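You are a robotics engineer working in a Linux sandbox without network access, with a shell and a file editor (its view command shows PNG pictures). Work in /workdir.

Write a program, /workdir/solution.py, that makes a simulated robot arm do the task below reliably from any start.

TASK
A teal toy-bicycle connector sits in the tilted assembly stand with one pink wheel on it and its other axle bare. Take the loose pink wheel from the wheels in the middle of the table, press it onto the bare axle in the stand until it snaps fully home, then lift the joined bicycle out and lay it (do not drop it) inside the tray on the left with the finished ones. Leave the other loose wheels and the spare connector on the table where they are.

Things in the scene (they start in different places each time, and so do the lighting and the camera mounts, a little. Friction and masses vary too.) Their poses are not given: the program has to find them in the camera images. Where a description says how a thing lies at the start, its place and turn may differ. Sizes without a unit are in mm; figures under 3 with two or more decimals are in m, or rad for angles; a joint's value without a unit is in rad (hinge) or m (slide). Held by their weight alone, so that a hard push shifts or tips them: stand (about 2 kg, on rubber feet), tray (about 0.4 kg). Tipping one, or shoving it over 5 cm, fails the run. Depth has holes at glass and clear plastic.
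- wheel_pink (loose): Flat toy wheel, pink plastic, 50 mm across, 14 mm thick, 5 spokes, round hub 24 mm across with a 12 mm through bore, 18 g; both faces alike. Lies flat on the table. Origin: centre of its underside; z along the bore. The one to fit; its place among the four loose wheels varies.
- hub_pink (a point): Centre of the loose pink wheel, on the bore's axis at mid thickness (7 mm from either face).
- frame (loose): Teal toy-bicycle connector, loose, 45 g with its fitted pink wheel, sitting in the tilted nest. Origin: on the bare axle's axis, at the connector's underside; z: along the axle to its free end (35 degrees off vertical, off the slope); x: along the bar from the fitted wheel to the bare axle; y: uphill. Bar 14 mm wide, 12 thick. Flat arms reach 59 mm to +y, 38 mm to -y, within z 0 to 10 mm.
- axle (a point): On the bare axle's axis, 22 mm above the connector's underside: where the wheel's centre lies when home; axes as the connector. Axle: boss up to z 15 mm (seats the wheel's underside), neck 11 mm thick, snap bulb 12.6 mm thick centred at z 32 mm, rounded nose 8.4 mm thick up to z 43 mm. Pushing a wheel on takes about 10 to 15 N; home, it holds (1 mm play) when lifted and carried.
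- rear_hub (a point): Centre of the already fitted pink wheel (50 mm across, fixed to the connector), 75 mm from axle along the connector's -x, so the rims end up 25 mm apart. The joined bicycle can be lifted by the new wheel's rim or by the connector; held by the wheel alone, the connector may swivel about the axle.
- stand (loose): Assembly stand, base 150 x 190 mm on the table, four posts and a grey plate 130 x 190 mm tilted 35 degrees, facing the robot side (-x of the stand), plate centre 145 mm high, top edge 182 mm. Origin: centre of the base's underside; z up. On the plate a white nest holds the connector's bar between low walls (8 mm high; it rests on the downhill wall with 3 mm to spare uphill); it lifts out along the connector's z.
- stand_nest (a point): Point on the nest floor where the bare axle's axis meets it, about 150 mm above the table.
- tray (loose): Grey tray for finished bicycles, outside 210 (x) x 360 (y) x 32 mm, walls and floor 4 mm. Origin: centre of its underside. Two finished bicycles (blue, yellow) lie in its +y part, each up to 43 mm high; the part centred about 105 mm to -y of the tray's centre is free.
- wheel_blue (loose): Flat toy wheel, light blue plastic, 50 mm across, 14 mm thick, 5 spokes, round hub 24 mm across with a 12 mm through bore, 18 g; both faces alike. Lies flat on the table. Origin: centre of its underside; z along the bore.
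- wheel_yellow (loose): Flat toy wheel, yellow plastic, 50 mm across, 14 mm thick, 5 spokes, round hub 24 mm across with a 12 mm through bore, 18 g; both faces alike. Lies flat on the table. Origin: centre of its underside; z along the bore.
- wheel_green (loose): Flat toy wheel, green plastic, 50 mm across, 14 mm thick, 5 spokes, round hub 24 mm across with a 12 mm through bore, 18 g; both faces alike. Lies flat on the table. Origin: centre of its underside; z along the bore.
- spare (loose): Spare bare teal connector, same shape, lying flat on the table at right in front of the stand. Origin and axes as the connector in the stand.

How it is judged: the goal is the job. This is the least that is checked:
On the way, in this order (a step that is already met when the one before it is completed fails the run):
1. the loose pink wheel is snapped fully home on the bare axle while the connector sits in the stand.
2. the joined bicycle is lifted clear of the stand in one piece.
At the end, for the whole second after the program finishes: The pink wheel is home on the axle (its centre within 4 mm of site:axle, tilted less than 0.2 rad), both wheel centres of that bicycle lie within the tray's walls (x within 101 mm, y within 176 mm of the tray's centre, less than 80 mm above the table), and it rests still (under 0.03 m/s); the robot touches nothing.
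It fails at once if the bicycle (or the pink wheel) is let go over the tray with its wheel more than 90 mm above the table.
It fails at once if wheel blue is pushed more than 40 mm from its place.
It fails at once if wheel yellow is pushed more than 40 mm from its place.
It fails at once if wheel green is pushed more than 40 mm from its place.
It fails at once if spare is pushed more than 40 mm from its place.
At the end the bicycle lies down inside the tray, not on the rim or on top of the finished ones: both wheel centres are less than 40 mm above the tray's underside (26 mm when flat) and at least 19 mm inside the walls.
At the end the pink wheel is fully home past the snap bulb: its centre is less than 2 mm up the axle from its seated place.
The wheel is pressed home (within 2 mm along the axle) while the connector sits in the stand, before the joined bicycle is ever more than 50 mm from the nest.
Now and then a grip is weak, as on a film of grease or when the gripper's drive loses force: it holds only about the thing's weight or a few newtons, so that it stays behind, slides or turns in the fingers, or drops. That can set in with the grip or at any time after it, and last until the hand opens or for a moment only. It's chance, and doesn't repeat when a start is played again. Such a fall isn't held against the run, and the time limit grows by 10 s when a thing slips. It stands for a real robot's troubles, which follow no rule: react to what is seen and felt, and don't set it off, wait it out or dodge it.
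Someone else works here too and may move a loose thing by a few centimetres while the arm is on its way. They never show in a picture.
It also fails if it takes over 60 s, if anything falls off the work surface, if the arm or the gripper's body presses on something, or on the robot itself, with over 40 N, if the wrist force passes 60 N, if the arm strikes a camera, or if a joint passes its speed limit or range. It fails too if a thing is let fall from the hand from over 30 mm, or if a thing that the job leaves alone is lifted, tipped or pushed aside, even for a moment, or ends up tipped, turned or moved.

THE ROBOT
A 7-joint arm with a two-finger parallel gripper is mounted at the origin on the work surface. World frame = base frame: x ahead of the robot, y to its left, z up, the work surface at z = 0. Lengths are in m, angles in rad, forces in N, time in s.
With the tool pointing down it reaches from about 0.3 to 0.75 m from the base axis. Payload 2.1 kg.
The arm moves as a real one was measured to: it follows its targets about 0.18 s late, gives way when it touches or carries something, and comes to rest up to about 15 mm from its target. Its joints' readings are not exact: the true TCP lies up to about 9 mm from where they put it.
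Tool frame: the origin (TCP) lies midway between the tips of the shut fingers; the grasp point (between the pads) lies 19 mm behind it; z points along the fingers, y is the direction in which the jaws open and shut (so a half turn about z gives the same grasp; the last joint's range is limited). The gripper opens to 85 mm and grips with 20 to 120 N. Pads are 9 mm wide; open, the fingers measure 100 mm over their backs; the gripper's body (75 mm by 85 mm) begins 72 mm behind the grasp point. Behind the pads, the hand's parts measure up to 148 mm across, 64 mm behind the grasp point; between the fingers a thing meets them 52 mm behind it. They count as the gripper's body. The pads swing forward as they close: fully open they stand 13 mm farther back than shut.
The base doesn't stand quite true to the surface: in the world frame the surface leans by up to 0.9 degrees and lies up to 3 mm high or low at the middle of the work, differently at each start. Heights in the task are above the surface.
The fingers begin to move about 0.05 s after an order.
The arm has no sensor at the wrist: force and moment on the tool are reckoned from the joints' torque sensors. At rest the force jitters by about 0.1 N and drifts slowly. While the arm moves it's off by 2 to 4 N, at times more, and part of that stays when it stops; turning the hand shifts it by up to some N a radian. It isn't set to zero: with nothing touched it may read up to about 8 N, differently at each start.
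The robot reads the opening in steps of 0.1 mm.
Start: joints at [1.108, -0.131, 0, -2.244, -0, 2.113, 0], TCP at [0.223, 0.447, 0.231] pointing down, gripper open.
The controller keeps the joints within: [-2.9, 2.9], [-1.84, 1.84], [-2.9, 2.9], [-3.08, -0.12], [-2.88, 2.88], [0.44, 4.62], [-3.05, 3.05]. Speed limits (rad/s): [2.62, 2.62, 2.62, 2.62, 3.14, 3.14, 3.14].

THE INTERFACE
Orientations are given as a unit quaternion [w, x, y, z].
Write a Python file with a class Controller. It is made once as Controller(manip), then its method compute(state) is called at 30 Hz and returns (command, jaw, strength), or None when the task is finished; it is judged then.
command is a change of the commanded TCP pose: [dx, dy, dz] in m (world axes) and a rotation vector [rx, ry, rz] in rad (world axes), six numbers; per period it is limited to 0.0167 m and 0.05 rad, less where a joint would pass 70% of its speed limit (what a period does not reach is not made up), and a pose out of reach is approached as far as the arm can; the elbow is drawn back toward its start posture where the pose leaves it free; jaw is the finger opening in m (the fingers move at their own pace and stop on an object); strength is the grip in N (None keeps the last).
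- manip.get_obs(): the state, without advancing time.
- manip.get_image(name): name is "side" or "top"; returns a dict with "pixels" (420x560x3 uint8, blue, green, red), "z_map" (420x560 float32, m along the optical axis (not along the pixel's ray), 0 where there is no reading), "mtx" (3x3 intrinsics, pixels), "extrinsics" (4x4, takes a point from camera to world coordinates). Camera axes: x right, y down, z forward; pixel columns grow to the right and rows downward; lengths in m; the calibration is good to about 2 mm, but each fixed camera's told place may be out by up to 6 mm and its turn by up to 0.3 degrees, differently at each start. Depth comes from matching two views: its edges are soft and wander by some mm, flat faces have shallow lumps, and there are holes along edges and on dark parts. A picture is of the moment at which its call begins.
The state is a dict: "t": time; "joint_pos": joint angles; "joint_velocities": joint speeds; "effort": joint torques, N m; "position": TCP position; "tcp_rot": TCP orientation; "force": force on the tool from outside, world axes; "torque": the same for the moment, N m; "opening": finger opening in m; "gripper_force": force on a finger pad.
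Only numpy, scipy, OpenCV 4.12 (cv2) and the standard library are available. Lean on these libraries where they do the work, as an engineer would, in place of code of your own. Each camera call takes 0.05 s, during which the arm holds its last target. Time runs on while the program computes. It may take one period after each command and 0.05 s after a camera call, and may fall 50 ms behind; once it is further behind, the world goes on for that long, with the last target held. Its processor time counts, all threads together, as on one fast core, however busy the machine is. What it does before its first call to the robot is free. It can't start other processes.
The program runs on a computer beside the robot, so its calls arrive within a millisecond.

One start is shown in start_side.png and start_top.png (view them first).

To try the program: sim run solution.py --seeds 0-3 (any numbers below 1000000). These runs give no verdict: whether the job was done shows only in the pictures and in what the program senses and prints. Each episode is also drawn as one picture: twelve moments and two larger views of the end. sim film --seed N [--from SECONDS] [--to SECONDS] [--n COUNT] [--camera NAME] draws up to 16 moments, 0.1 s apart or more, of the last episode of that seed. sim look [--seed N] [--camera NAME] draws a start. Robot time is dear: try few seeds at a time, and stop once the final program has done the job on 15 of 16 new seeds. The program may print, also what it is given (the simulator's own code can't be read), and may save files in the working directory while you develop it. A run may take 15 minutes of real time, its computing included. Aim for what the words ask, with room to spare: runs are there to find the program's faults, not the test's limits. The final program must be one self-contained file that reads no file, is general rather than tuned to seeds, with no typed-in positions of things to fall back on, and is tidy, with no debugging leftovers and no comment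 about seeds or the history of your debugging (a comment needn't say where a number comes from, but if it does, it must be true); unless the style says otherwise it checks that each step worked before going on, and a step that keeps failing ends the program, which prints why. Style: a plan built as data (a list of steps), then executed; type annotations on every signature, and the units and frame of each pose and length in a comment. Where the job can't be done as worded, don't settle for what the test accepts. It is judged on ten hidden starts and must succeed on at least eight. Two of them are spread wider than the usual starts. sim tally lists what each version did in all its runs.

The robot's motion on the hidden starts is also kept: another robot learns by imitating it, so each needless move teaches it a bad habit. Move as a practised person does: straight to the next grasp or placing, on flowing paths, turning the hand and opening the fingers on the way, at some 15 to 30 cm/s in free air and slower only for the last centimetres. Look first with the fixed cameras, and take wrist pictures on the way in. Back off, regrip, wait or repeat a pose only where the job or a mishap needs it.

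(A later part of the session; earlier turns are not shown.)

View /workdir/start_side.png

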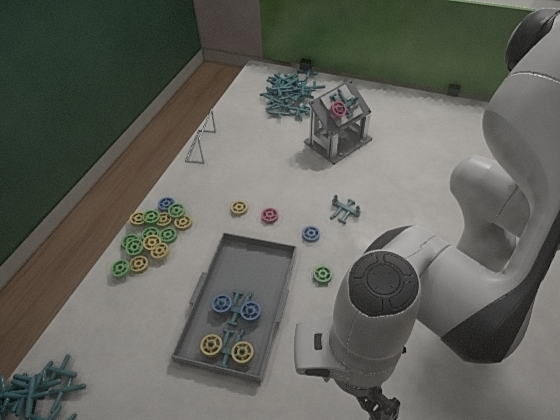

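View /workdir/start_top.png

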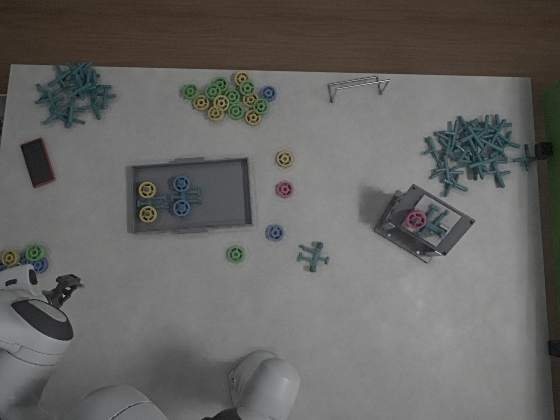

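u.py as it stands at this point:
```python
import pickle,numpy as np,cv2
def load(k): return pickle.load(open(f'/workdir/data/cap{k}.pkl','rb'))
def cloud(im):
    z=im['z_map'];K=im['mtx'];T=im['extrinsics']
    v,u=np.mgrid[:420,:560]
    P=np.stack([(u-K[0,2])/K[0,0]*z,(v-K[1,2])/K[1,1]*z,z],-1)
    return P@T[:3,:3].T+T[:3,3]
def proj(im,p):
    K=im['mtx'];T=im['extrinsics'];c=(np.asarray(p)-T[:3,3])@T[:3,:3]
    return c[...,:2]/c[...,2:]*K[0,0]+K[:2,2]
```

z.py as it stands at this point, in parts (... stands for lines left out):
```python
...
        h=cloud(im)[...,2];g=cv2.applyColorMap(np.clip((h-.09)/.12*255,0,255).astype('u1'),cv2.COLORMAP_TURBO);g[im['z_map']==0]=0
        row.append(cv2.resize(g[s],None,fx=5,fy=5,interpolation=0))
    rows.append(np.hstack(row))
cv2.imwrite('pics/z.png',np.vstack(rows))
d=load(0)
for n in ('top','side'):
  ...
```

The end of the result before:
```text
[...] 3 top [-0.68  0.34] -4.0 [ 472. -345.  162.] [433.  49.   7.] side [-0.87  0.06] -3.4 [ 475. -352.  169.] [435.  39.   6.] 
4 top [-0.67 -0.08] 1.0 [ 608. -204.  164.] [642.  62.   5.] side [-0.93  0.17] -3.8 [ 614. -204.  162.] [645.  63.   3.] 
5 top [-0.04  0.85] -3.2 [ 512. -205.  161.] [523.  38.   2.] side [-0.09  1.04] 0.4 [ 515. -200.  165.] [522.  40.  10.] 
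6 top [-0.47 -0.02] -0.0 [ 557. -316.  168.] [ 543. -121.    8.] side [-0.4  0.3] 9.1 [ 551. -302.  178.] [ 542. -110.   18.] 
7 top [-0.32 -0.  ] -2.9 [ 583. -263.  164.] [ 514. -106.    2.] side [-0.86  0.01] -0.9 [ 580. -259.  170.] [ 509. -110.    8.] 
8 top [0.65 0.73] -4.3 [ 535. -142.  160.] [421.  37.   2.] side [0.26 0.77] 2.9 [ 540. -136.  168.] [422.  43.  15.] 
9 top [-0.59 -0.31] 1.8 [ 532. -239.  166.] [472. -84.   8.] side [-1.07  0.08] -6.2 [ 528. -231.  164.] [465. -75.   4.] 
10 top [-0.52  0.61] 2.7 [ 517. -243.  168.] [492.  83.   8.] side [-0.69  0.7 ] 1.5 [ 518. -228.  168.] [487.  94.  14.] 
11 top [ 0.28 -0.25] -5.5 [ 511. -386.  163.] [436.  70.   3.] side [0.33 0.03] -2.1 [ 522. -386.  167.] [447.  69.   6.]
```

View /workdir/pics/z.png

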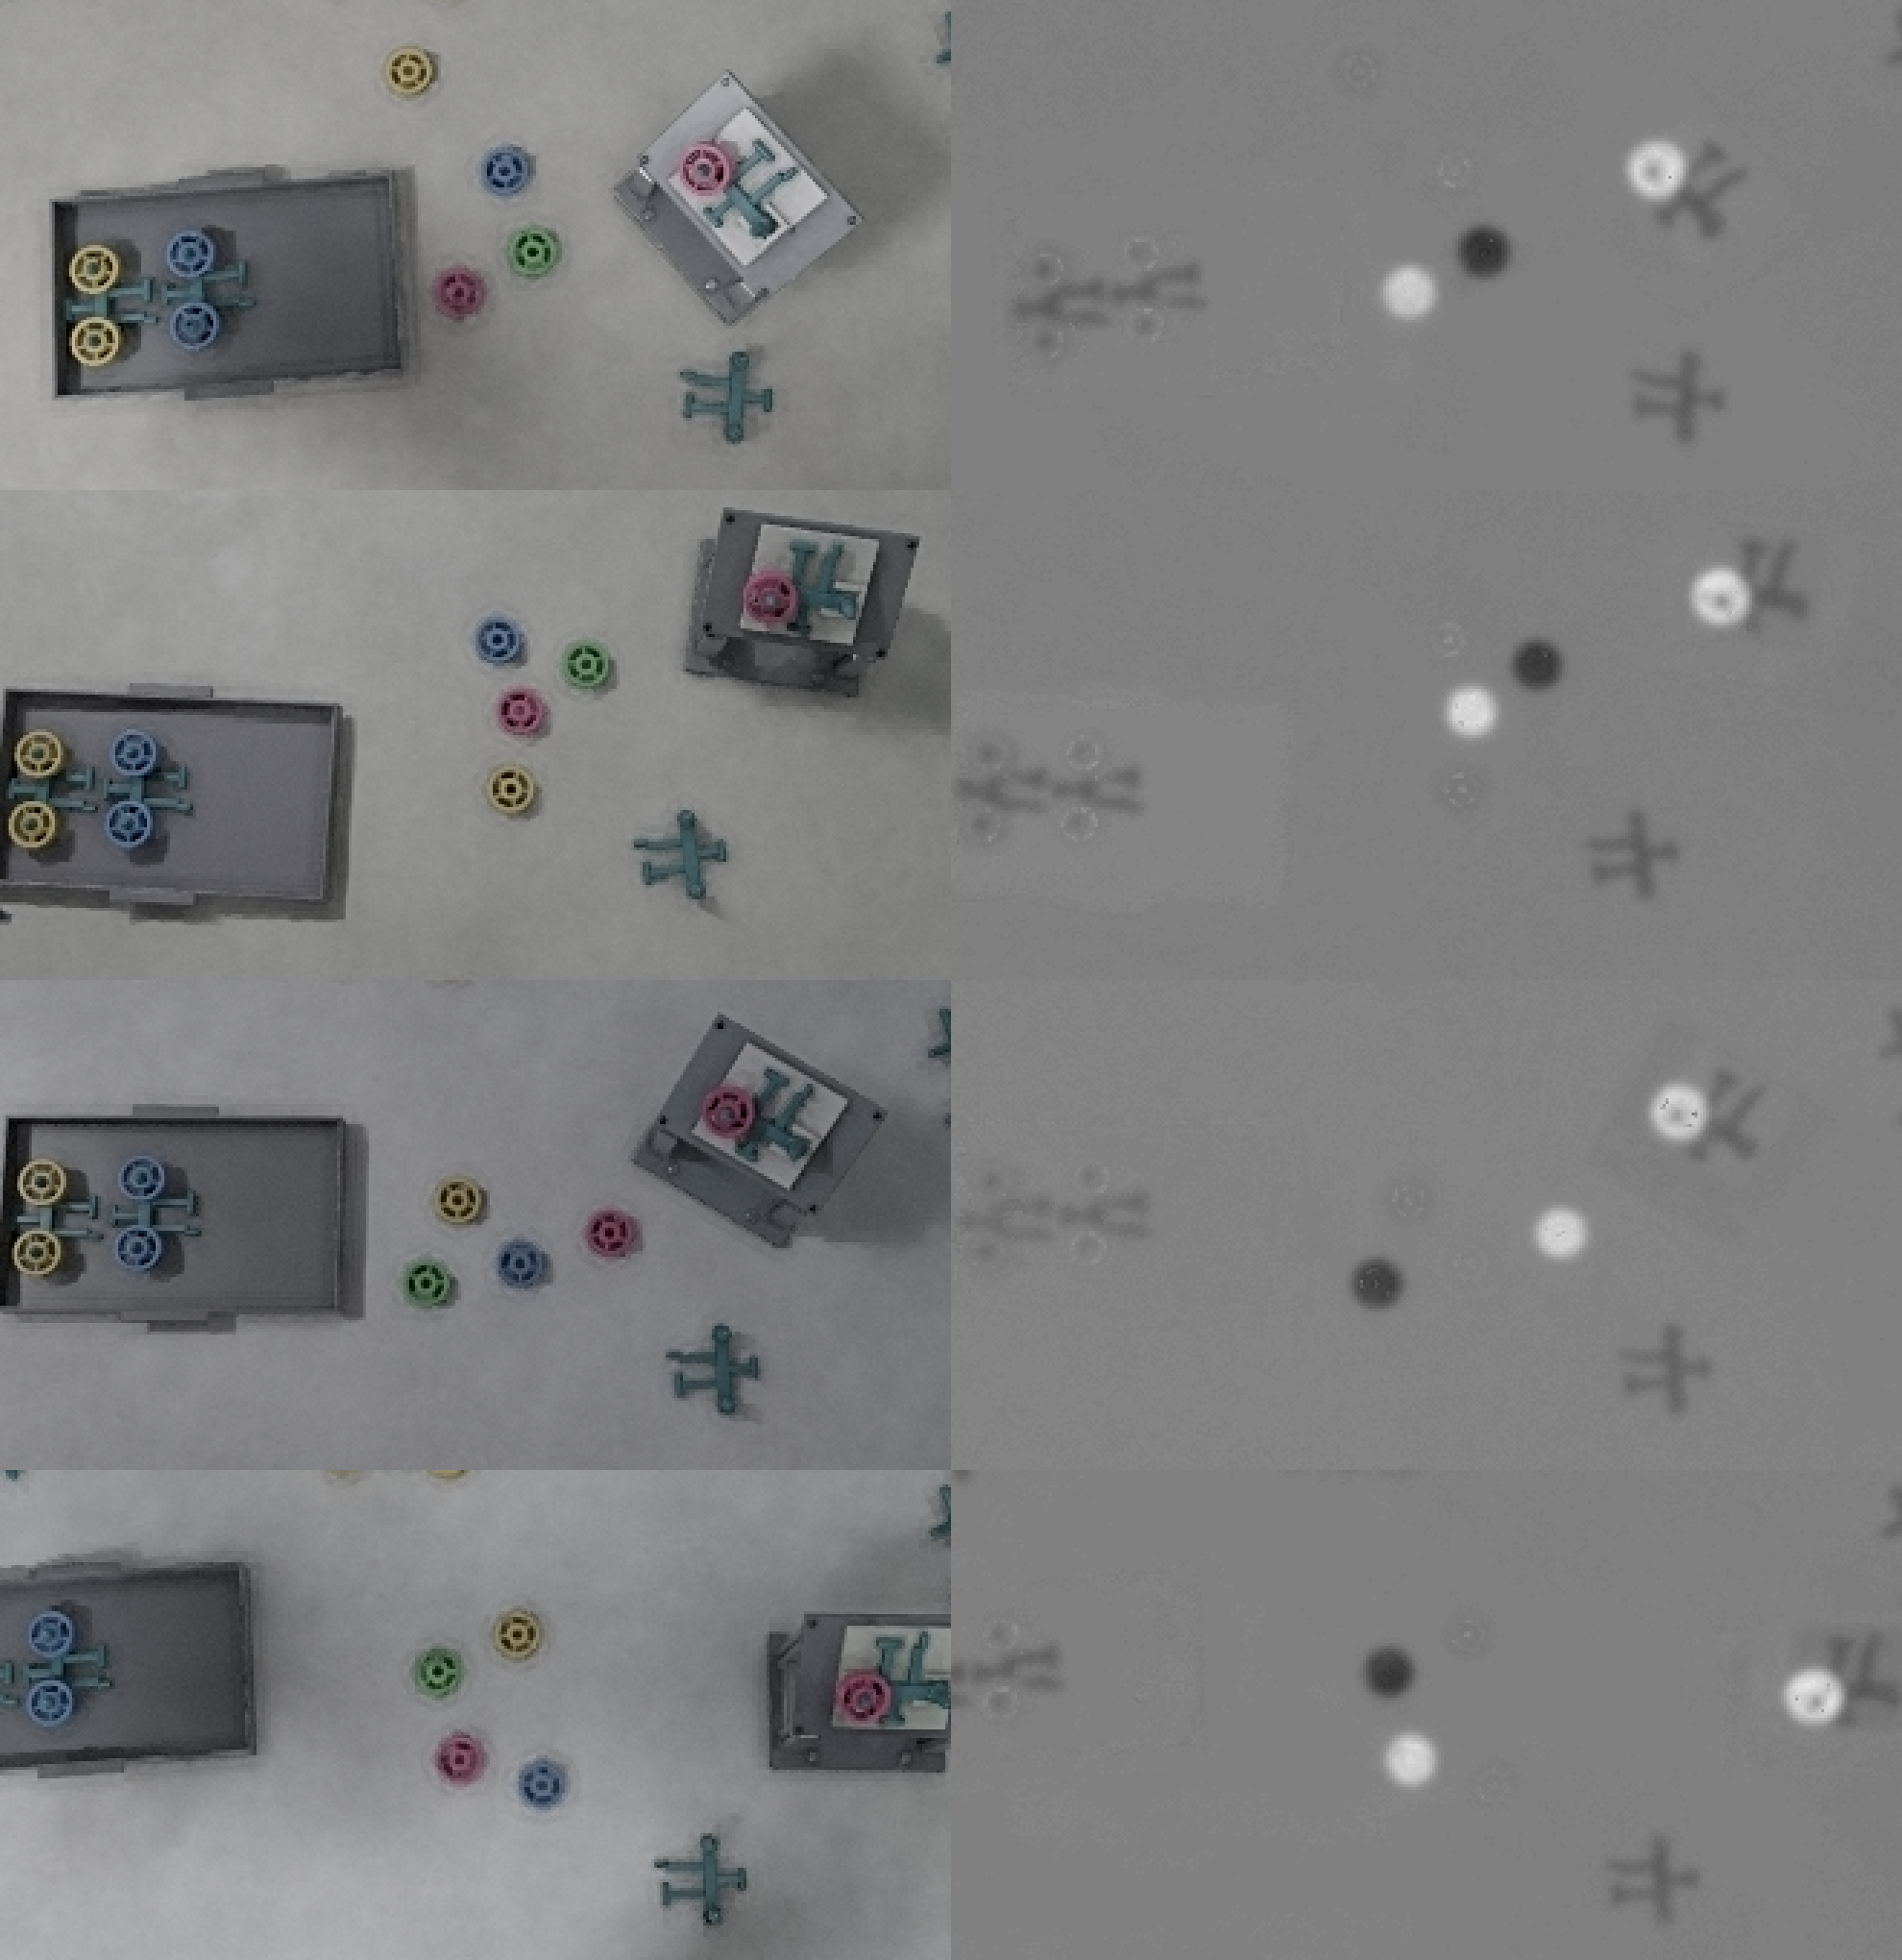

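```bash
cd /workdir; cat > ex1.py <<'E'
import numpy as np, pickle, cv2
from scipy.spatial.transform import Rotation as R, Slerp
def cloud(im):
    z=im['z_map'];K=im['mtx'];T=im['extrinsics']
    v,u=np.mgrid[:420,:560]
    P=np.stack([(u-K[0,2])/K[0,0]*z,(v-K[1,2])/K[1,1]*z,z],-1)
    return P@T[:3,:3].T+T[:3,3]
def find(im):
    lab=cv2.cvtColor(im['pixels'],cv2.COLOR_BGR2Lab).astype(float)-128;a,b=lab[...,1],lab[...,2]
    m=((a>12)&(b<a*.5)).astype('u1');P=cloud(im);o=[]
    N,L,st,ce=cv2.connectedComponentsWithStats(m)
    for i in range(1,N):
        if st[i,4]>80:
            q=np.median(P[(L==i)&(im['z_map']>0)],0)
            if q[1]<.3:o.append(q)
    o.sort(key=lambda q:q[2]);w,r=o
    k=(np.linalg.norm(P-r,axis=-1)<.15)&(P[...,2]>.11)&(a<4)&(a>-4)&(im['z_map']>0);Q=P[k];g=np.ones(len(Q),bool)
    for t in(.01,.006,.005):
        c=np.linalg.lstsq(np.c_[Q[g,:2],np.ones(g.sum())],Q[g,2],rcond=None)[0];g=abs(Q[:,:2]@c[:2]+c[2]-Q[:,2])<t
    return w,r,np.arctan2(c[1],c[0])
def hand(yaw,lean): return R.from_euler('z',yaw)*R.from_euler('y',-lean)*R.from_euler('x',np.pi)
class Controller:
    def __init__(s,m): s.m=m;s.g=s.run();s.log=[];s.shots=[];s.jaw=.085;s.tag=''
    def compute(s,st):
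        s.st=st
        if not s.log: s.p=st['position'].copy();s.r=R.from_quat(st['tcp_rot'],scalar_first=True)
        s.log.append(dict(st,cmd=s.p.copy(),cr=s.r.as_quat(scalar_first=True),tag=s.tag))
        try:p,r=next(s.g)
        except StopIteration:
            pickle.dump((s.log,s.shots),open('/workdir/ex1.pkl','wb'));return None
        d=np.r_[p-s.p,(r*s.r.inv()).as_rotvec()];s.p=p.copy();s.r=r
        return d,s.jaw,80
    def shot(s,tag):
        o={'tag':tag}
        for n in('top','side'):
            st=s.m.get_obs();o[n]=dict(s.m.get_image(n),st=st)
        s.shots.append(o);return o
    def move(s,p,r,T,hold=0):
        p0=s.p.copy();sl=Slerp([0,1],R.concatenate([s.r,r]));n=int(T*30)
        for i in range(1,n+1):
            u=i/n;u=u*u*(3-2*u);yield p0+(p-p0)*u,sl(u)
        for i in range(int(hold*30)):yield p,r
    def run(s):
        o=s.shot('start');a=find(o['top']);b=find(o['side']);w=(a[0]+b[0])/2;r=(a[1]+b[1])/2;yaw=(a[2]+b[2])/2;print(a,b)
        L=np.radians(25);Y=np.pi/2
        s.jaw=.075
        s.tag='go';yield from s.move(w+[0,0,.08],hand(Y,0),2.5,.7);s.shot('v')
        for y,l in((Y,L),(Y-.8,L),(0,L)):
            s.tag='rot';yield from s.move(w+[0,0,.06],hand(y,l),1.2,.6);s.shot('l')
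        yield from s.move(w+[0,0,.03],hand(Y,L),1.8,.6);s.shot('l3')
        s.tag='down';f0=s.st['force'].copy()
        for i in range(120):
            yield s.p-[0,0,.0007],s.r
            if s.st['force'][2]-f0[2]>7:break
        yield from s.move(s.p,s.r,.3);s.shot('touch')
        s.tag='close';s.jaw=0;yield from s.move(s.p+[0,0,.008],s.r,.3,.6);s.shot('grip')
        s.tag='lift';yield from s.move(s.p+[0,0.03,.22],s.r,1.3,.4);s.shot('up')
        t=np.radians(35);C=R.from_euler('z',yaw)*R.from_euler('y',-t);M=C.as_matrix()
        ax=r-M[:,1]*.075
        s.tag='st'
        for y,l,h in((Y,L,.05),(Y,0,.05),(Y-.7,L,.05),(Y,L,.035)):
            yield from s.move(ax+M[:,2]*h,C*hand(y,l),1.6,.6);s.shot('s')
        s.tag='step'
        for d in(M[:,0],-M[:,0],M[:,1],-M[:,1]):
            for k in range(4): yield from s.move(s.p+d*.002,s.r,.1,.3)
E
sim run ex1.py --seeds 0; ls pics
```

```text
seed 0: ran (34.38 s, 0.08 s of it while the program computed)
  peaks (forces smoothed over 0.04 s; joint_speed as a share of its limit): {'wrist_N': 14.6, 'joint_speed': 0.66}
  printed:
    (array([0.43265011, 0.0316054 , 0.0138504 ]), array([ 0.53058589, -0.21193108,  0.17055302]), np.float64(-0.8656983902571361)) (array([0.42305906, 0.03551955, 0.01196351]), array([ 0.52447995, -0.20719416,  0.16476645]), np.float64(-0.9167946007328301))
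seed 0 drawn, picture: /workdir/pics/film_13_0.png
1 run
all_side.png
all_top.png
d.png
film_13_0.png
look_1.png
z.png
```

View /workdir/pics/film_13_0.png

```bash
cd /workdir; cat > v1.py <<'E'
from u import *
from scipy.spatial.transform import Rotation as R
log,shots=pickle.load(open('ex1.pkl','rb'))
t=[]
for s in shots:
    for n in('top','side'):
        im=s[n];st=im['st'];uv=proj(im,st['position']);u,v=uv.astype(int)
        a=cv2.copyMakeBorder(im['pixels'],60,60,60,60,0)[v+20:v+100,u+20:u+100]
        a=cv2.resize(cv2.convertScaleAbs(a,alpha=1.5),None,fx=4,fy=4,interpolation=cv2.INTER_CUBIC)
        cv2.circle(a,(162,162),2,(0,0,255),-1);cv2.putText(a,s['tag']+' '+n,(5,15),0,.5,(0,255,255));t.append(a)
while len(t)%6:t.append(t[0]*0)
cv2.imwrite('pics/z.png',np.vstack([np.hstack(t[i:i+6]) for i in range(0,len(t),6)]))
np.set_printoptions(precision=1,suppress=True,linewidth=200)
for l in log[::6]:
    e=(R.from_quat(l['tcp_rot'],scalar_first=True)*R.from_quat(l['cr'],scalar_first=True).inv()).as_rotvec()
    print(f"{l['t']:.2f}",l['tag'],l['position']*1e3,(l['position']-l['cmd'])*1e3,np.degrees(e),l['force'],round(l['opening']*1e3,1),round(l['gripper_force']))
E
python3 v1.py
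```

View /workdir/pics/z.png

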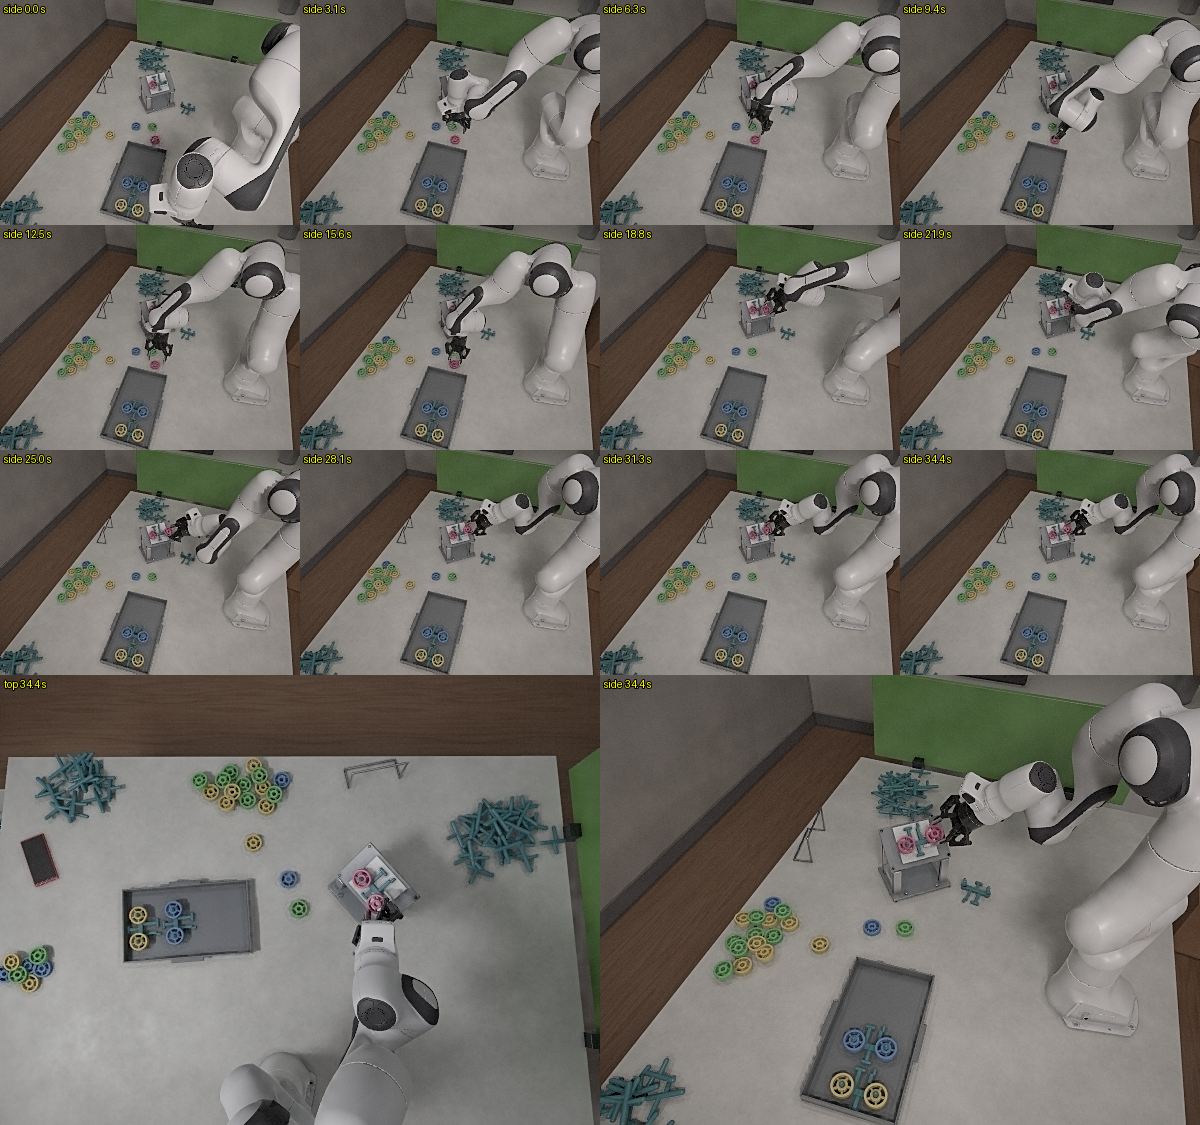

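```text
0.00  [223.4 447.8 232.1] [0. 0. 0.] [0. 0. 0.] [ 1.8  1.5 -2.4] 85.4 0
0.38 go [223.6 447.7 232.1] [-3.6  7.4  2.5] [ 0.   0.  -0.5] [ 1.5  1.5 -2.4] 75.0 0
0.58 go [227.8 443.  229.7] [-9.7 23.7  7.1] [-0.2  0.2 -2.1] [ 0.5  2.5 -3.1] 75.0 0
0.78 go [240.  423.9 219.8] [-13.1  36.3   7.9] [-0.8  0.7 -3.4] [ 0.4  4.1 -3. ] 75.0 0
0.98 go [259.4 391.6 208.3] [-13.4  43.9   9.8] [-1.   0.9 -4.2] [ 1.9  3.  -3.1] 75.0 0
1.18 go [281.8 349.5 195.2] [-13.6  47.5  12.1] [-1.1  0.9 -4.7] [ 0.9  3.2 -2.8] 75.0 0
1.38 go [305.8 301.3 179.9] [-13.7  48.2  13.2] [-1.1  0.9 -5.1] [ 0.6  3.5 -3.9] 75.0 0
1.58 go [330.1 250.2 163.2] [-13.8  46.6  13.2] [-1.   0.9 -5.2] [ 0.4  3.  -2.8] 75.0 0
1.78 go [353.3 199.4 147. ] [-14.2  43.4  12.9] [-0.8  0.8 -5.2] [ 0.5  3.  -3.5] 75.0 0
1.98 go [372.8 152.1 135.1] [-15.9  39.3  15.6] [-0.1  0.6 -4.9] [ 1.2  3.4 -3.7] 75.0 0
2.18 go [390.8 110.5 123.5] [-15.8  33.9  16.1] [ 0.4  0.4 -4.4] [ 0.1  3.  -3.7] 75.0 0
2.38 go [403.9  74.3 109.3] [-15.9  24.3  10.9] [ 0.1  0.1 -3.4] [-1.1  2.2 -4.7] 75.0 0
2.58 go [412.7  48.1  98.8] [-14.2  12.6   5.3] [-0.3  0.  -2.3] [ 0.5  1.8 -3.3] 75.0 0
2.78 go [419.4  34.5  94.2] [-8.5  1.   1.3] [-0.4  0.1 -1.4] [-0.2  1.8 -4.2] 75.0 0
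2.98 go [421.2  32.1  93.3] [-6.6 -1.4  0.4] [-0.5  0.1 -1.1] [-0.2  1.9 -3.4] 75.0 0
3.18 go [421.5  33.4  93.7] [-6.4 -0.1  0.8] [-0.5  0.1 -0.9] [ 0.4  1.5 -4. ] 75.0 0
3.38 go [421.6  33.4  94. ] [-6.3 -0.2  1.1] [-0.5  0.  -0.9] [ 0.3  1.5 -3.7] 75.0 0
3.68 rot [421.5  33.3  93.9] [-6.4 -0.3  2.5] [-2.2  0.1 -0.9] [-0.1  2.1 -3.7] 75.0 0
3.88 rot [422.   35.   92.8] [-5.9  1.5  5.1] [-4.4  0.3 -1.1] [-0.2  1.4 -3.2] 75.0 0
4.08 rot [421.8  37.1  89.4] [-6.   3.6  6.5] [-5.6  0.7 -1.2] [-0.8  3.  -2.2] 75.0 0
4.28 rot [421.8  36.6  83.6] [-6.1  3.   5.5] [-5.7  0.5 -1.4] [ 0.3  2.5 -2.3] 75.0 0
4.48 rot [420.6  34.3  77.4] [-7.3  0.7  3. ] [-5.   0.4 -1.5] [-0.6  2.1 -2.1] 75.0 0
4.68 rot [420.5  32.4  73.7] [-7.4 -1.1  0.8] [-2.8  0.5 -1.3] [-1.4  1.6 -1.7] 75.0 0
4.88 rot [421.5  29.6  72. ] [-6.4 -3.9 -0.9] [-1.4  0.5 -1. ] [-1.3  1.5 -1.9] 75.0 0
5.08 rot [422.3  30.9  72.3] [-5.6 -2.6 -0.7] [-1.3  0.4 -0.8] [-1.4  1.5 -1.8] 75.0 0
5.28 rot [422.4  31.7  72.4] [-5.4 -1.8 -0.5] [-1.4  0.4 -0.7] [-1.7  1.1 -1.7] 75.0 0
5.58 rot [422.7  31.6  72.5] [-5.1 -2.  -0.4] [-1.2  0.4  2.5] [-1.8  1.  -1.7] 75.0 0
5.78 rot [427.7  32.4  73.8] [-0.2 -1.2  0.9] [-0.3  0.2  8.1] [-0.9  1.4 -1.4] 75.0 0
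5.98 rot [433.8  30.8  69.1] [ 6.  -2.8 -3.8] [-0.3  0.3 11.1] [ 0.3  1.8 -1. ] 75.0 0
6.18 rot [435.4  31.2  64.7] [ 7.5 -2.4 -8.2] [-0.4  0.6 11.6] [ 1.5  2.5 -2.1] 75.0 0
6.38 rot [435.   30.5  65.1] [ 7.2 -3.1 -7.8] [-0.4  0.5  9.4] [ 2.5  2.  -1.3] 75.0 0
6.58 rot [433.6  30.5  66.1] [ 5.7 -3.  -6.8] [-0.4  0.5  5. ] [ 1.9  2.2 -1.4] 75.0 0
6.78 rot [432.   31.   66.2] [ 4.2 -2.6 -6.7] [-0.4  0.6  2.1] [ 1.8  2.5 -1.7] 75.0 0
6.98 rot [432.   30.4  66.3] [ 4.2 -3.2 -6.6] [-0.3  0.7  1.5] [ 1.7  2.8 -1.7] 75.0 0
7.18 rot [432.1  30.4  66.3] [ 4.2 -3.1 -6.6] [-0.3  0.7  1.4] [ 1.7  2.9 -1.8] 75.0 0
7.48 rot [432.4  30.4  66.4] [ 4.6 -3.2 -6.5] [-0.2  0.7  4.1] [ 2.5  2.3 -2.2] 75.0 0
7.68 rot [433.8  28.8  66.6] [ 6.  -4.8 -6.3] [-0.1  0.6  8. ] [ 3.3  2.7 -2.1] 75.0 0
7.88 rot [434.4  29.5  67.4] [ 6.6 -4.1 -5.5] [-0.1  0.4 10.4] [ 3.9  1.6 -1.5] 75.0 0
8.08 rot [433.1  31.5  71. ] [ 5.2 -2.  -1.9] [-0.  -0.  10.7] [ 4.7  1.4 -1.7] 75.0 0
8.28 rot [425.3  31.6  73.5] [-2.6 -2.   0.6] [ 0.  -0.1  9. ] [ 3.2 -0.  -0.6] 75.0 0
8.48 rot [420.7  32.   74.5] [-7.1 -1.5  1.6] [ 0.4 -0.1  4.3] [ 4.5 -1.6 -0.6] 75.0 0
8.68 rot [419.1  35.2  73.3] [-8.7  1.6  0.4] [1.  0.  0.5] [ 3.4 -0.9 -1.4] 75.0 0
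8.88 rot [423.   33.3  72.3] [-4.9 -0.3 -0.6] [1. 0. 0.] [ 3.7 -0.5 -1.4] 75.0 0
9.08 rot [423.1  33.4  71.5] [-4.8 -0.1 -1.5] [1.  0.1 0. ] [ 3.  -1.1 -1.2] 75.0 0
9.38 rot [425.   33.6  72.3] [-2.8  0.   0.4] [ 0.6 -0.  -2.4] [ 3.2 -0.4 -2.1] 75.0 0
9.58 rot [434.   32.4  73.4] [ 6.1 -1.2  4.3] [-0.6 -0.5 -6.5] [ 2.9 -0.9 -1.1] 75.0 0
9.78 rot [435.   34.7  64.4] [ 7.2  1.1 -0.7] [ -0.9   0.2 -10.7] [ 3.1 -1.7 -1.2] 75.0 0
9.98 rot [435.2  34.7  56.2] [ 7.3  1.1 -4.2] [ -0.8   0.9 -13.7] [ 2.6 -1.2 -0.2] 75.0 0
10.18 rot [434.   33.8  52.2] [ 6.2  0.2 -3.2] [ -0.7   1.  -14.8] [ 3.6  1.4 -0.8] 75.0 0
10.38 rot [425.2  34.5  49.4] [-2.6  0.9 -1.3] [ -0.6   1.1 -14.2] [ 1.6  1.2 -1.5] 75.0 0
10.58 rot [422.8  37.3  53.1] [-5.   3.7  6.4] [ -0.1   0.4 -12.5] [ 0.7  1.9 -1.3] 75.0 0
10.78 rot [423.   37.9  51.9] [-4.9  4.3  8. ] [-0.2  0.  -9.5] [-0.3  2.  -0.1] 75.0 0
10.98 rot [423.6  36.   47.5] [-4.2  2.4  4.6] [-0.3  0.  -5. ] [ 0.   2.2 -1.7] 75.0 0
11.18 rot [424.9  34.7  44.3] [-2.9  1.1  1.4] [-0.4  0.  -2.2] [-1.1  1.6 -2.4] 75.0 0
11.38 rot [425.2  35.   43.6] [-2.7  1.4  0.7] [-0.4 -0.  -1.7] [-2.1  1.6 -2.4] 75.0 0
11.58 rot [425.1  35.2  43.6] [-2.7  1.6  0.7] [-0.4 -0.  -1.6] [-1.8  1.6 -2.6] 75.0 0
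11.88 down [424.9  35.2  43.4] [-2.9  1.6  4.7] [-0.3 -0.  -1.5] [-1.5  1.5 -2.4] 75.0 0
12.08 down [423.3  35.3  40.9] [-4.6  1.8  6.4] [-0.3  0.2 -1.3] [-0.9  1.5 -2.4] 75.0 0
12.28 down [421.4  35.3  37. ] [-6.4  1.7  6.7] [-0.2  0.6 -1. ] [-1.3  1.9 -2.2] 75.0 0
12.48 down [420.3  34.9  33.1] [-7.6  1.4  7. ] [-0.3  0.8 -0.7] [-0.7  2.2 -1.5] 75.0 0
12.68 down [419.7  34.1  28.9] [-8.2  0.6  7. ] [-0.4  1.  -0.5] [-0.6  2.3 -1.6] 75.0 0
12.88 down [419.1  33.4  24.6] [-8.8 -0.2  6.9] [-0.6  1.1 -0.3] [ 0.   2.6 -1.2] 75.0 0
13.08 down [418.9  33.2  20.5] [-8.9 -0.4  7. ] [-0.7  1.1 -0.2] [ 0.6  2.1 -0.5] 75.0 0
13.28 down [418.9  33.2  16.3] [-9.  -0.4  7. ] [-0.7  1.1 -0.2] [-0.2  1.  -1.2] 75.0 0
13.48 down [418.9  33.1  12.2] [-9.  -0.4  7.1] [-0.7  1.1 -0.2] [-1.8  1.9 -0.8] 75.0 0
13.68 down [418.9  33.1   8.1] [-9.  -0.5  7.2] [-0.7  1.1 -0.2] [-1.3  1.2 -1. ] 75.0 0
13.88 down [418.9  33.1   3.9] [-9.  -0.5  7.2] [-0.7  1.1 -0.2] [-0.9  2.1 -0.7] 75.0 0
14.08 down [418.8  33.   -0.2] [-9.  -0.5  7.3] [-0.7  1.1 -0.2] [-1.5  2.4 -0.6] 75.0 0
14.28 down [418.9  33.   -4.3] [-9.  -0.5  7.4] [-0.7  1.1 -0.1] [-2.6  1.9  4.8] 75.0 3
14.48 down [419.3  32.9  -4.3] [-8.6 -0.6  7.4] [-0.6  1.  -0. ] [-5.7  1.4  4.5] 75.0 3
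14.78 close [421.9  32.4  -3.2] [-5.9 -1.2  6.4] [-0.5  0.7 -0.2] [-2.7  0.9  8.4] 69.1 4
14.98 close [431.   30.2   1.8] [ 3.1 -3.4  5.5] [-0.5 -0.2 -0.4] [ 0.1  1.1 -0.9] 46.2 82
15.18 close [430.9  30.4   1.7] [ 3.  -3.2  5.4] [-0.4 -0.2 -0.4] [-0.  -0.1  1.2] 46.2 84
15.38 close [430.9  30.5   1.7] [ 3.1 -3.1  5.4] [-0.4 -0.2 -0.5] [-0.7 -0.3  0.1] 46.2 83
15.58 close [430.9  30.6   1.7] [ 3.1 -3.   5.4] [-0.3 -0.2 -0.5] [-0.6 -0.4  0. ] 46.2 83
15.88 lift [430.9  31.    1.8] [ 3.1 -4.5 -8.5] [-0.2 -0.2 -0.5] [-0.9  0.3 -0.4] 46.2 82
16.08 lift [431.3  34.1   6.6] [  3.5  -6.2 -39.4] [-0.1 -0.2  0.2] [-0.7  2.2 -3.3] 46.2 82
16.28 lift [436.5  40.9  38.3] [  8.6  -5.9 -55.3] [ 0.3 -0.2  0.7] [-1.6  1.8 -2.8] 46.2 82
16.48 lift [440.6  49.9  91.2] [ 12.7  -3.8 -52.5] [ 0.6 -0.6  1. ] [ 0.8  2.3 -2.8] 46.2 82
16.68 lift [436.7  57.8 143.9] [  8.9  -1.8 -42.6] [ 0.5 -0.8  1. ] [-1.6  2.  -2.4] 46.2 82
16.88 lift [432.6  62.6 186.3] [  4.8  -0.5 -26.3] [ 0.4 -1.   0.8] [ 0.4  0.8 -0.8] 46.2 82
17.08 lift [430.9  64.  210.1] [ 3.   0.4 -6.2] [ 0.4 -1.1  0.6] [-0.4  1.7  0.4] 46.2 82
17.28 lift [430.1  63.7 213. ] [ 2.2  0.1 -3.3] [ 0.4 -1.   0.4] [-0.3  1.4 -1.4] 46.2 82
17.58 st [429.7  63.7 213.2] [ 1.6  3.5 -3.1] [ 0.6 -0.5  1. ] [-0.6  0.9 -2. ] 46.2 82
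17.78 st [431.1  58.5 213.3] [ 1.1 22.4 -2.3] [1.7 2.1 4.1] [-1.6  3.3 -1.3] 46.2 82
17.98 st [441.   33.1 213.1] [ 7.8 38.6 -1.4] [2.7 4.2 7.1] [ 0.3  2.4 -0.5] 46.2 82
18.18 st [447.7 -12.5 211.8] [10.3 45.1 -1.4] [3.1 5.4 8.7] [-0.2  2.7 -3.4] 46.2 82
18.38 st [449.7 -69.6 210.6] [ 8.1 43.6 -1.2] [2.5 6.  9.4] [ 0.9  2.  -1. ] 46.2 82
18.58 st [ 451.  -125.3  209.5] [ 5.2 40.  -0.9] [2.1 6.  8.5] [ 1.3  2.2 -2. ] 46.2 82
18.78 st [ 451.  -174.5  211.1] [ 2.  32.4  1.8] [2.2 4.7 5.8] [ 1.6  3.  -2.6] 46.2 82
18.98 st [ 451.  -211.4  214.4] [ 0.1 19.7  5.7] [1.9 2.1 3.1] [ 2.2  0.7 -2.9] 46.2 82
19.18 st [ 449.3 -230.7  209.7] [-1.8  3.7  1. ] [1.1 0.5 0.2] [ 1.8  2.3 -3. ] 46.2 82
19.38 st [ 450.1 -232.   206.8] [-1.1  2.4 -1.8] [ 1.   0.4 -0.2] [ 1.9  2.4 -3. ] 46.2 82
19.58 st [ 450.6 -231.6  206.2] [-0.6  2.8 -2.4] [ 1.   0.3 -0.2] [ 2.6  2.6 -2.6] 46.2 82
19.88 st [ 450.5 -232.5  206. ] [-0.7  1.9 -2.6] [1.  0.2 0.1] [ 2.3  2.6 -2.6] 46.2 82
20.08 st [ 451.5 -232.2  207.3] [ 0.4  2.2 -1.4] [ 1.6 -1.1  1.6] [ 2.2  3.2 -2.9] 46.2 82
20.28 st [ 453.8 -233.2  213.5] [2.6 1.2 4.9] [ 1.8 -2.7  2.6] [ 1.7  1.4 -3.5] 46.2 82
20.48 st [ 457.2 -232.3  218.7] [ 6.1  2.1 10.1] [ 1.7 -3.7  3.4] [ 3.7  0.7 -3.6] 46.2 82
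20.68 st [ 459.2 -229.9  217.7] [8.  4.5 9.1] [ 1.9 -3.7  4.1] [ 3.6  1.1 -3.6] 46.2 82
20.88 st [ 457.3 -228.   207.2] [ 6.1  6.4 -1.4] [ 2.4 -3.   4. ] [ 2.2  1.2 -2.9] 46.2 82
21.08 st [ 455.2 -227.5  202.1] [ 4.   6.9 -6.5] [ 2.6 -2.4  3.5] [ 2.6  1.1 -2.9] 46.2 82
21.28 st [ 453.9 -228.1  201.4] [ 2.7  6.3 -7.2] [ 2.2 -1.5  2.6] [ 2.7  2.1 -2.3] 46.2 82
21.48 st [ 452.4 -229.2  201.3] [ 1.2  5.2 -7.4] [ 1.4 -0.4  1.5] [ 2.7  2.6 -2.9] 46.2 82
21.68 st [ 451.4 -230.6  201. ] [ 0.2  3.8 -7.6] [ 1.  -0.1  1.1] [ 3.1  2.4 -4. ] 46.2 82
21.88 st [ 451.5 -230.6  201. ] [ 0.4  3.8 -7.6] [ 0.8 -0.   0.9] [ 3.2  2.6 -3.5] 46.2 82
22.18 st [ 450.5 -233.6  202.3] [-0.6  0.8 -6.3] [0.2 0.5 0.9] [ 3.   2.5 -4. ] 46.2 82
22.38 st [ 450.  -235.8  204.5] [-1.2 -1.5 -4.1] [-1.1  3.   1.5] [ 3.2  3.2 -4.2] 46.2 82
22.58 st [ 451.7 -238.6  211.8] [ 0.6 -4.2  3.2] [-2.9  5.6  2.4] [ 3.4  1.4 -3.7] 46.2 82
22.78 st [ 452.4 -239.9  214.6] [ 1.2 -5.5  6. ] [-4.1  7.   3.2] [ 4.3  1.3 -4.3] 46.2 82
22.98 st [ 452.4 -240.1  215.5] [ 1.2 -5.7  6.9] [-4.4  7.3  3.6] [ 3.6  0.7 -2.4] 46.2 82
23.18 st [ 451.4 -241.3  215.3] [ 0.2 -6.9  6.7] [-4.1  6.8  3.2] [ 2.9  0.7 -3. ] 46.2 82
23.38 st [ 449.7 -242.2  211.8] [-1.5 -7.8  3.2] [-3.6  6.   2.4] [ 2.9  0.5 -1.6] 46.2 82
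23.58 st [ 449.1 -240.5  208.5] [-2.1 -6.1 -0.1] [-2.5  4.2  1.5] [ 3.9 -0.7 -1.1] 46.2 82
23.78 st [ 449.3 -239.1  206.1] [-1.9 -4.7 -2.6] [-1.1  2.   0.4] [ 3.  -1.2 -1. ] 46.2 82
23.98 st [ 449.8 -238.6  205.1] [-1.4 -4.2 -3.5] [-0.5  1.5  0. ] [ 3.  -1.  -1.6] 46.2 82
24.18 st [ 450.  -238.3  205.4] [-1.1 -3.9 -3.3] [-0.4  1.4 -0.1] [ 3.4 -1.2 -1.8] 46.2 82
24.48 st [ 450.  -238.3  205.4] [-1.2 -3.9 -3.1] [-0.2  1.2 -0.5] [ 3.5 -1.3 -1.8] 46.2 82
24.68 st [ 450.8 -237.   205.4] [-0.9 -2.  -2.1] [ 0.6 -0.1 -2.3] [ 2.7 -0.4 -1.2] 46.2 82
24.88 st [ 451.4 -232.9  202.9] [-1.   3.  -2.8] [ 1.7 -1.7 -3.9] [ 1.8 -0.2 -1.3] 46.2 82
25.08 st [ 450.7 -228.7  196. ] [-2.7  8.4 -7.6] [ 2.9 -2.3 -4.9] [ 2.8  0.6 -2.3] 46.2 82
25.28 st [ 451.6 -230.   192.6] [-2.8  8.4 -8.7] [ 2.8 -2.4 -4.9] [ 2.6  0.6 -1.8] 46.2 82
25.48 st [ 450.3 -233.1  191.5] [-5.   6.4 -7.7] [ 2.5 -2.3 -4.5] [ 3.1  1.1 -1.4] 46.2 82
25.68 st [ 449.1 -231.6  192.8] [-6.9  8.8 -4.6] [ 2.1 -2.1 -3.3] [ 2.6  0.9 -1.3] 46.2 82
25.88 st [ 447.7 -231.6  196.6] [-8.9  9.4  0.1] [ 1.2 -1.6 -1.7] [ 1.6  1.6 -1.4] 46.2 82
26.08 st [ 449.1 -235.2  197.1] [-7.5  5.8  0.8] [ 0.2 -0.6 -0.3] [ 2.1  1.8 -0.3] 46.2 82
26.28 st [ 452.1 -236.8  195. ] [-4.5  4.3 -1.4] [-0.  -0.1 -0. ] [ 1.8  1.3 -1.8] 46.2 82
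26.48 st [ 452.9 -236.6  193.5] [-3.7  4.5 -2.8] [-0.1  0.2 -0. ] [ 1.3  0.5 -1.7] 46.2 82
26.78 step [ 452.3 -237.6  193.5] [-5.3  4.7 -4. ] [-0.2  0.3 -0.1] [ 1.3  0.3 -2.1] 46.2 82
26.98 step [ 452.7 -238.8  194.5] [-4.9  3.5 -3. ] [-0.3  0.3 -0.2] [ 1.1  0.4 -2.3] 46.2 82
27.18 step [ 453.1 -239.7  194.8] [-5.5  4.  -3.8] [-0.4  0.4 -0.3] [ 1.7  0.9 -2.7] 46.2 82
27.38 step [ 453.6 -240.7  195.5] [-5.1  2.9 -3.2] [-0.5  0.4 -0.4] [ 2.1  0.8 -3. ] 46.2 82
27.58 step [ 454.1 -241.3  195.9] [-5.6  3.6 -3.9] [-0.5  0.4 -0.4] [ 2.   1.2 -2.6] 46.2 82
27.78 step [ 454.5 -242.1  196.6] [-5.1  2.8 -3.1] [-0.6  0.4 -0.4] [ 1.6  0.9 -2.7] 46.2 82
27.98 step [ 455.1 -242.7  197. ] [-5.6  3.5 -3.9] [-0.6  0.4 -0.4] [ 1.2  1.2 -2.8] 46.2 82
28.18 step [ 455.5 -243.5  197.8] [-5.1  2.7 -3.1] [-0.6  0.4 -0.4] [ 1.3  1.3 -3. ] 46.2 82
28.38 step [ 456.  -244.   198.1] [-3.6  0.9 -1.6] [-0.6  0.4 -0.4] [ 1.5  1.2 -2.7] 46.2 82
28.58 step [ 455.9 -243.7  197.5] [-3.8  1.2 -2.3] [-0.6  0.5 -0.4] [ 1.8  1.2 -2.9] 46.2 82
28.78 step [ 455.8 -243.7  197.2] [-2.8 -0.  -1.4] [-0.6  0.5 -0.4] [ 2.   1.5 -2.7] 46.2 82
28.98 step [ 455.7 -243.5  196.9] [-2.9  0.2 -1.7] [-0.7  0.6 -0.3] [ 2.   1.3 -2.6] 46.2 82
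29.18 step [ 455.7 -243.3  196.7] [-1.9 -1.  -0.8] [-0.7  0.6 -0.3] [ 1.8  1.2 -2.5] 46.2 82
29.38 step [ 455.6 -243.1  196.3] [-2.  -0.7 -1.1] [-0.7  0.7 -0.2] [ 2.   1.1 -2.7] 46.2 82
29.58 step [ 455.6 -243.   196.1] [-1.  -1.9 -0.2] [-0.7  0.7 -0.2] [ 1.9  1.2 -2.7] 46.2 82
29.78 step [ 456.2 -242.9  196.1] [-0.4 -1.8 -0.2] [-0.6  0.6 -0.3] [ 2.   1.5 -2.8] 46.2 82
29.98 step [ 456.4 -242.7  195.9] [-1.7 -2.9 -0.4] [-0.5  0.7 -0.4] [ 2.   1.5 -2.7] 46.2 82
30.18 step [ 457.7 -241.5  196.2] [-0.4 -1.7 -0.1] [-0.5  0.6 -0.4] [ 2.2  1.5 -2.4] 46.2 82
30.38 step [ 458.1 -241.1  196.2] [-1.6 -2.5 -0.2] [-0.5  0.6 -0.3] [ 2.2  1.5 -2.7] 46.2 82
30.58 step [ 459.4 -239.9  196.4] [-0.3 -1.4  0.1] [-0.4  0.5 -0.3] [ 2.5  1.1 -2.3] 46.2 82
30.78 step [ 459.8 -239.5  196.4] [-1.5 -2.2  0. ] [-0.4  0.5 -0.3] [ 2.4  1.3 -2. ] 46.2 82
30.98 step [ 461.  -238.3  196.6] [-0.2 -1.   0.3] [-0.3  0.5 -0.3] [ 2.2  1.1 -1.8] 46.2 82
31.18 step [ 461.4 -237.8  196.6] [-1.4 -1.8  0.2] [-0.3  0.5 -0.3] [ 2.2  0.8 -1.9] 46.2 82
31.38 step [ 462.7 -236.7  196.8] [-0.1 -0.6  0.5] [-0.2  0.4 -0.2] [ 2.6  1.  -2.2] 46.2 82
31.58 step [ 463.  -236.2  196.8] [1.8 1.1 0.5] [-0.2  0.4 -0.2] [ 2.5  1.  -2.2] 46.2 82
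31.78 step [ 462.1 -238.1  196.8] [ 0.8 -0.8  0.4] [-0.2  0.4 -0.4] [ 2.8  1.3 -2. ] 46.2 82
31.98 step [ 461.7 -238.7  196.7] [ 2.  -0.1  0.4] [-0.2  0.4 -0.5] [ 3.2  1.4 -1.9] 46.2 82
32.18 step [ 461.  -240.1  196.7] [ 1.3 -1.6  0.4] [-0.2  0.4 -0.7] [ 3.2  1.1 -1.8] 46.2 82
32.38 step [ 460.7 -240.7  196.7] [ 2.5 -0.9  0.3] [-0.2  0.4 -0.8] [ 3.   1.7 -1.7] 46.2 82
32.58 step [ 459.9 -242.   196.8] [ 1.8 -2.2  0.4] [-0.2  0.4 -0.9] [ 2.9  1.1 -2.1] 46.2 82
32.78 step [ 459.6 -242.4  196.8] [ 3.  -1.3  0.5] [-0.2  0.4 -1. ] [ 2.8  0.9 -1.6] 46.2 82
32.98 step [ 458.8 -243.4  196.9] [ 2.2 -2.3  0.6] [-0.1  0.3 -1.1] [ 2.1  0.9 -1.2] 46.2 82
```

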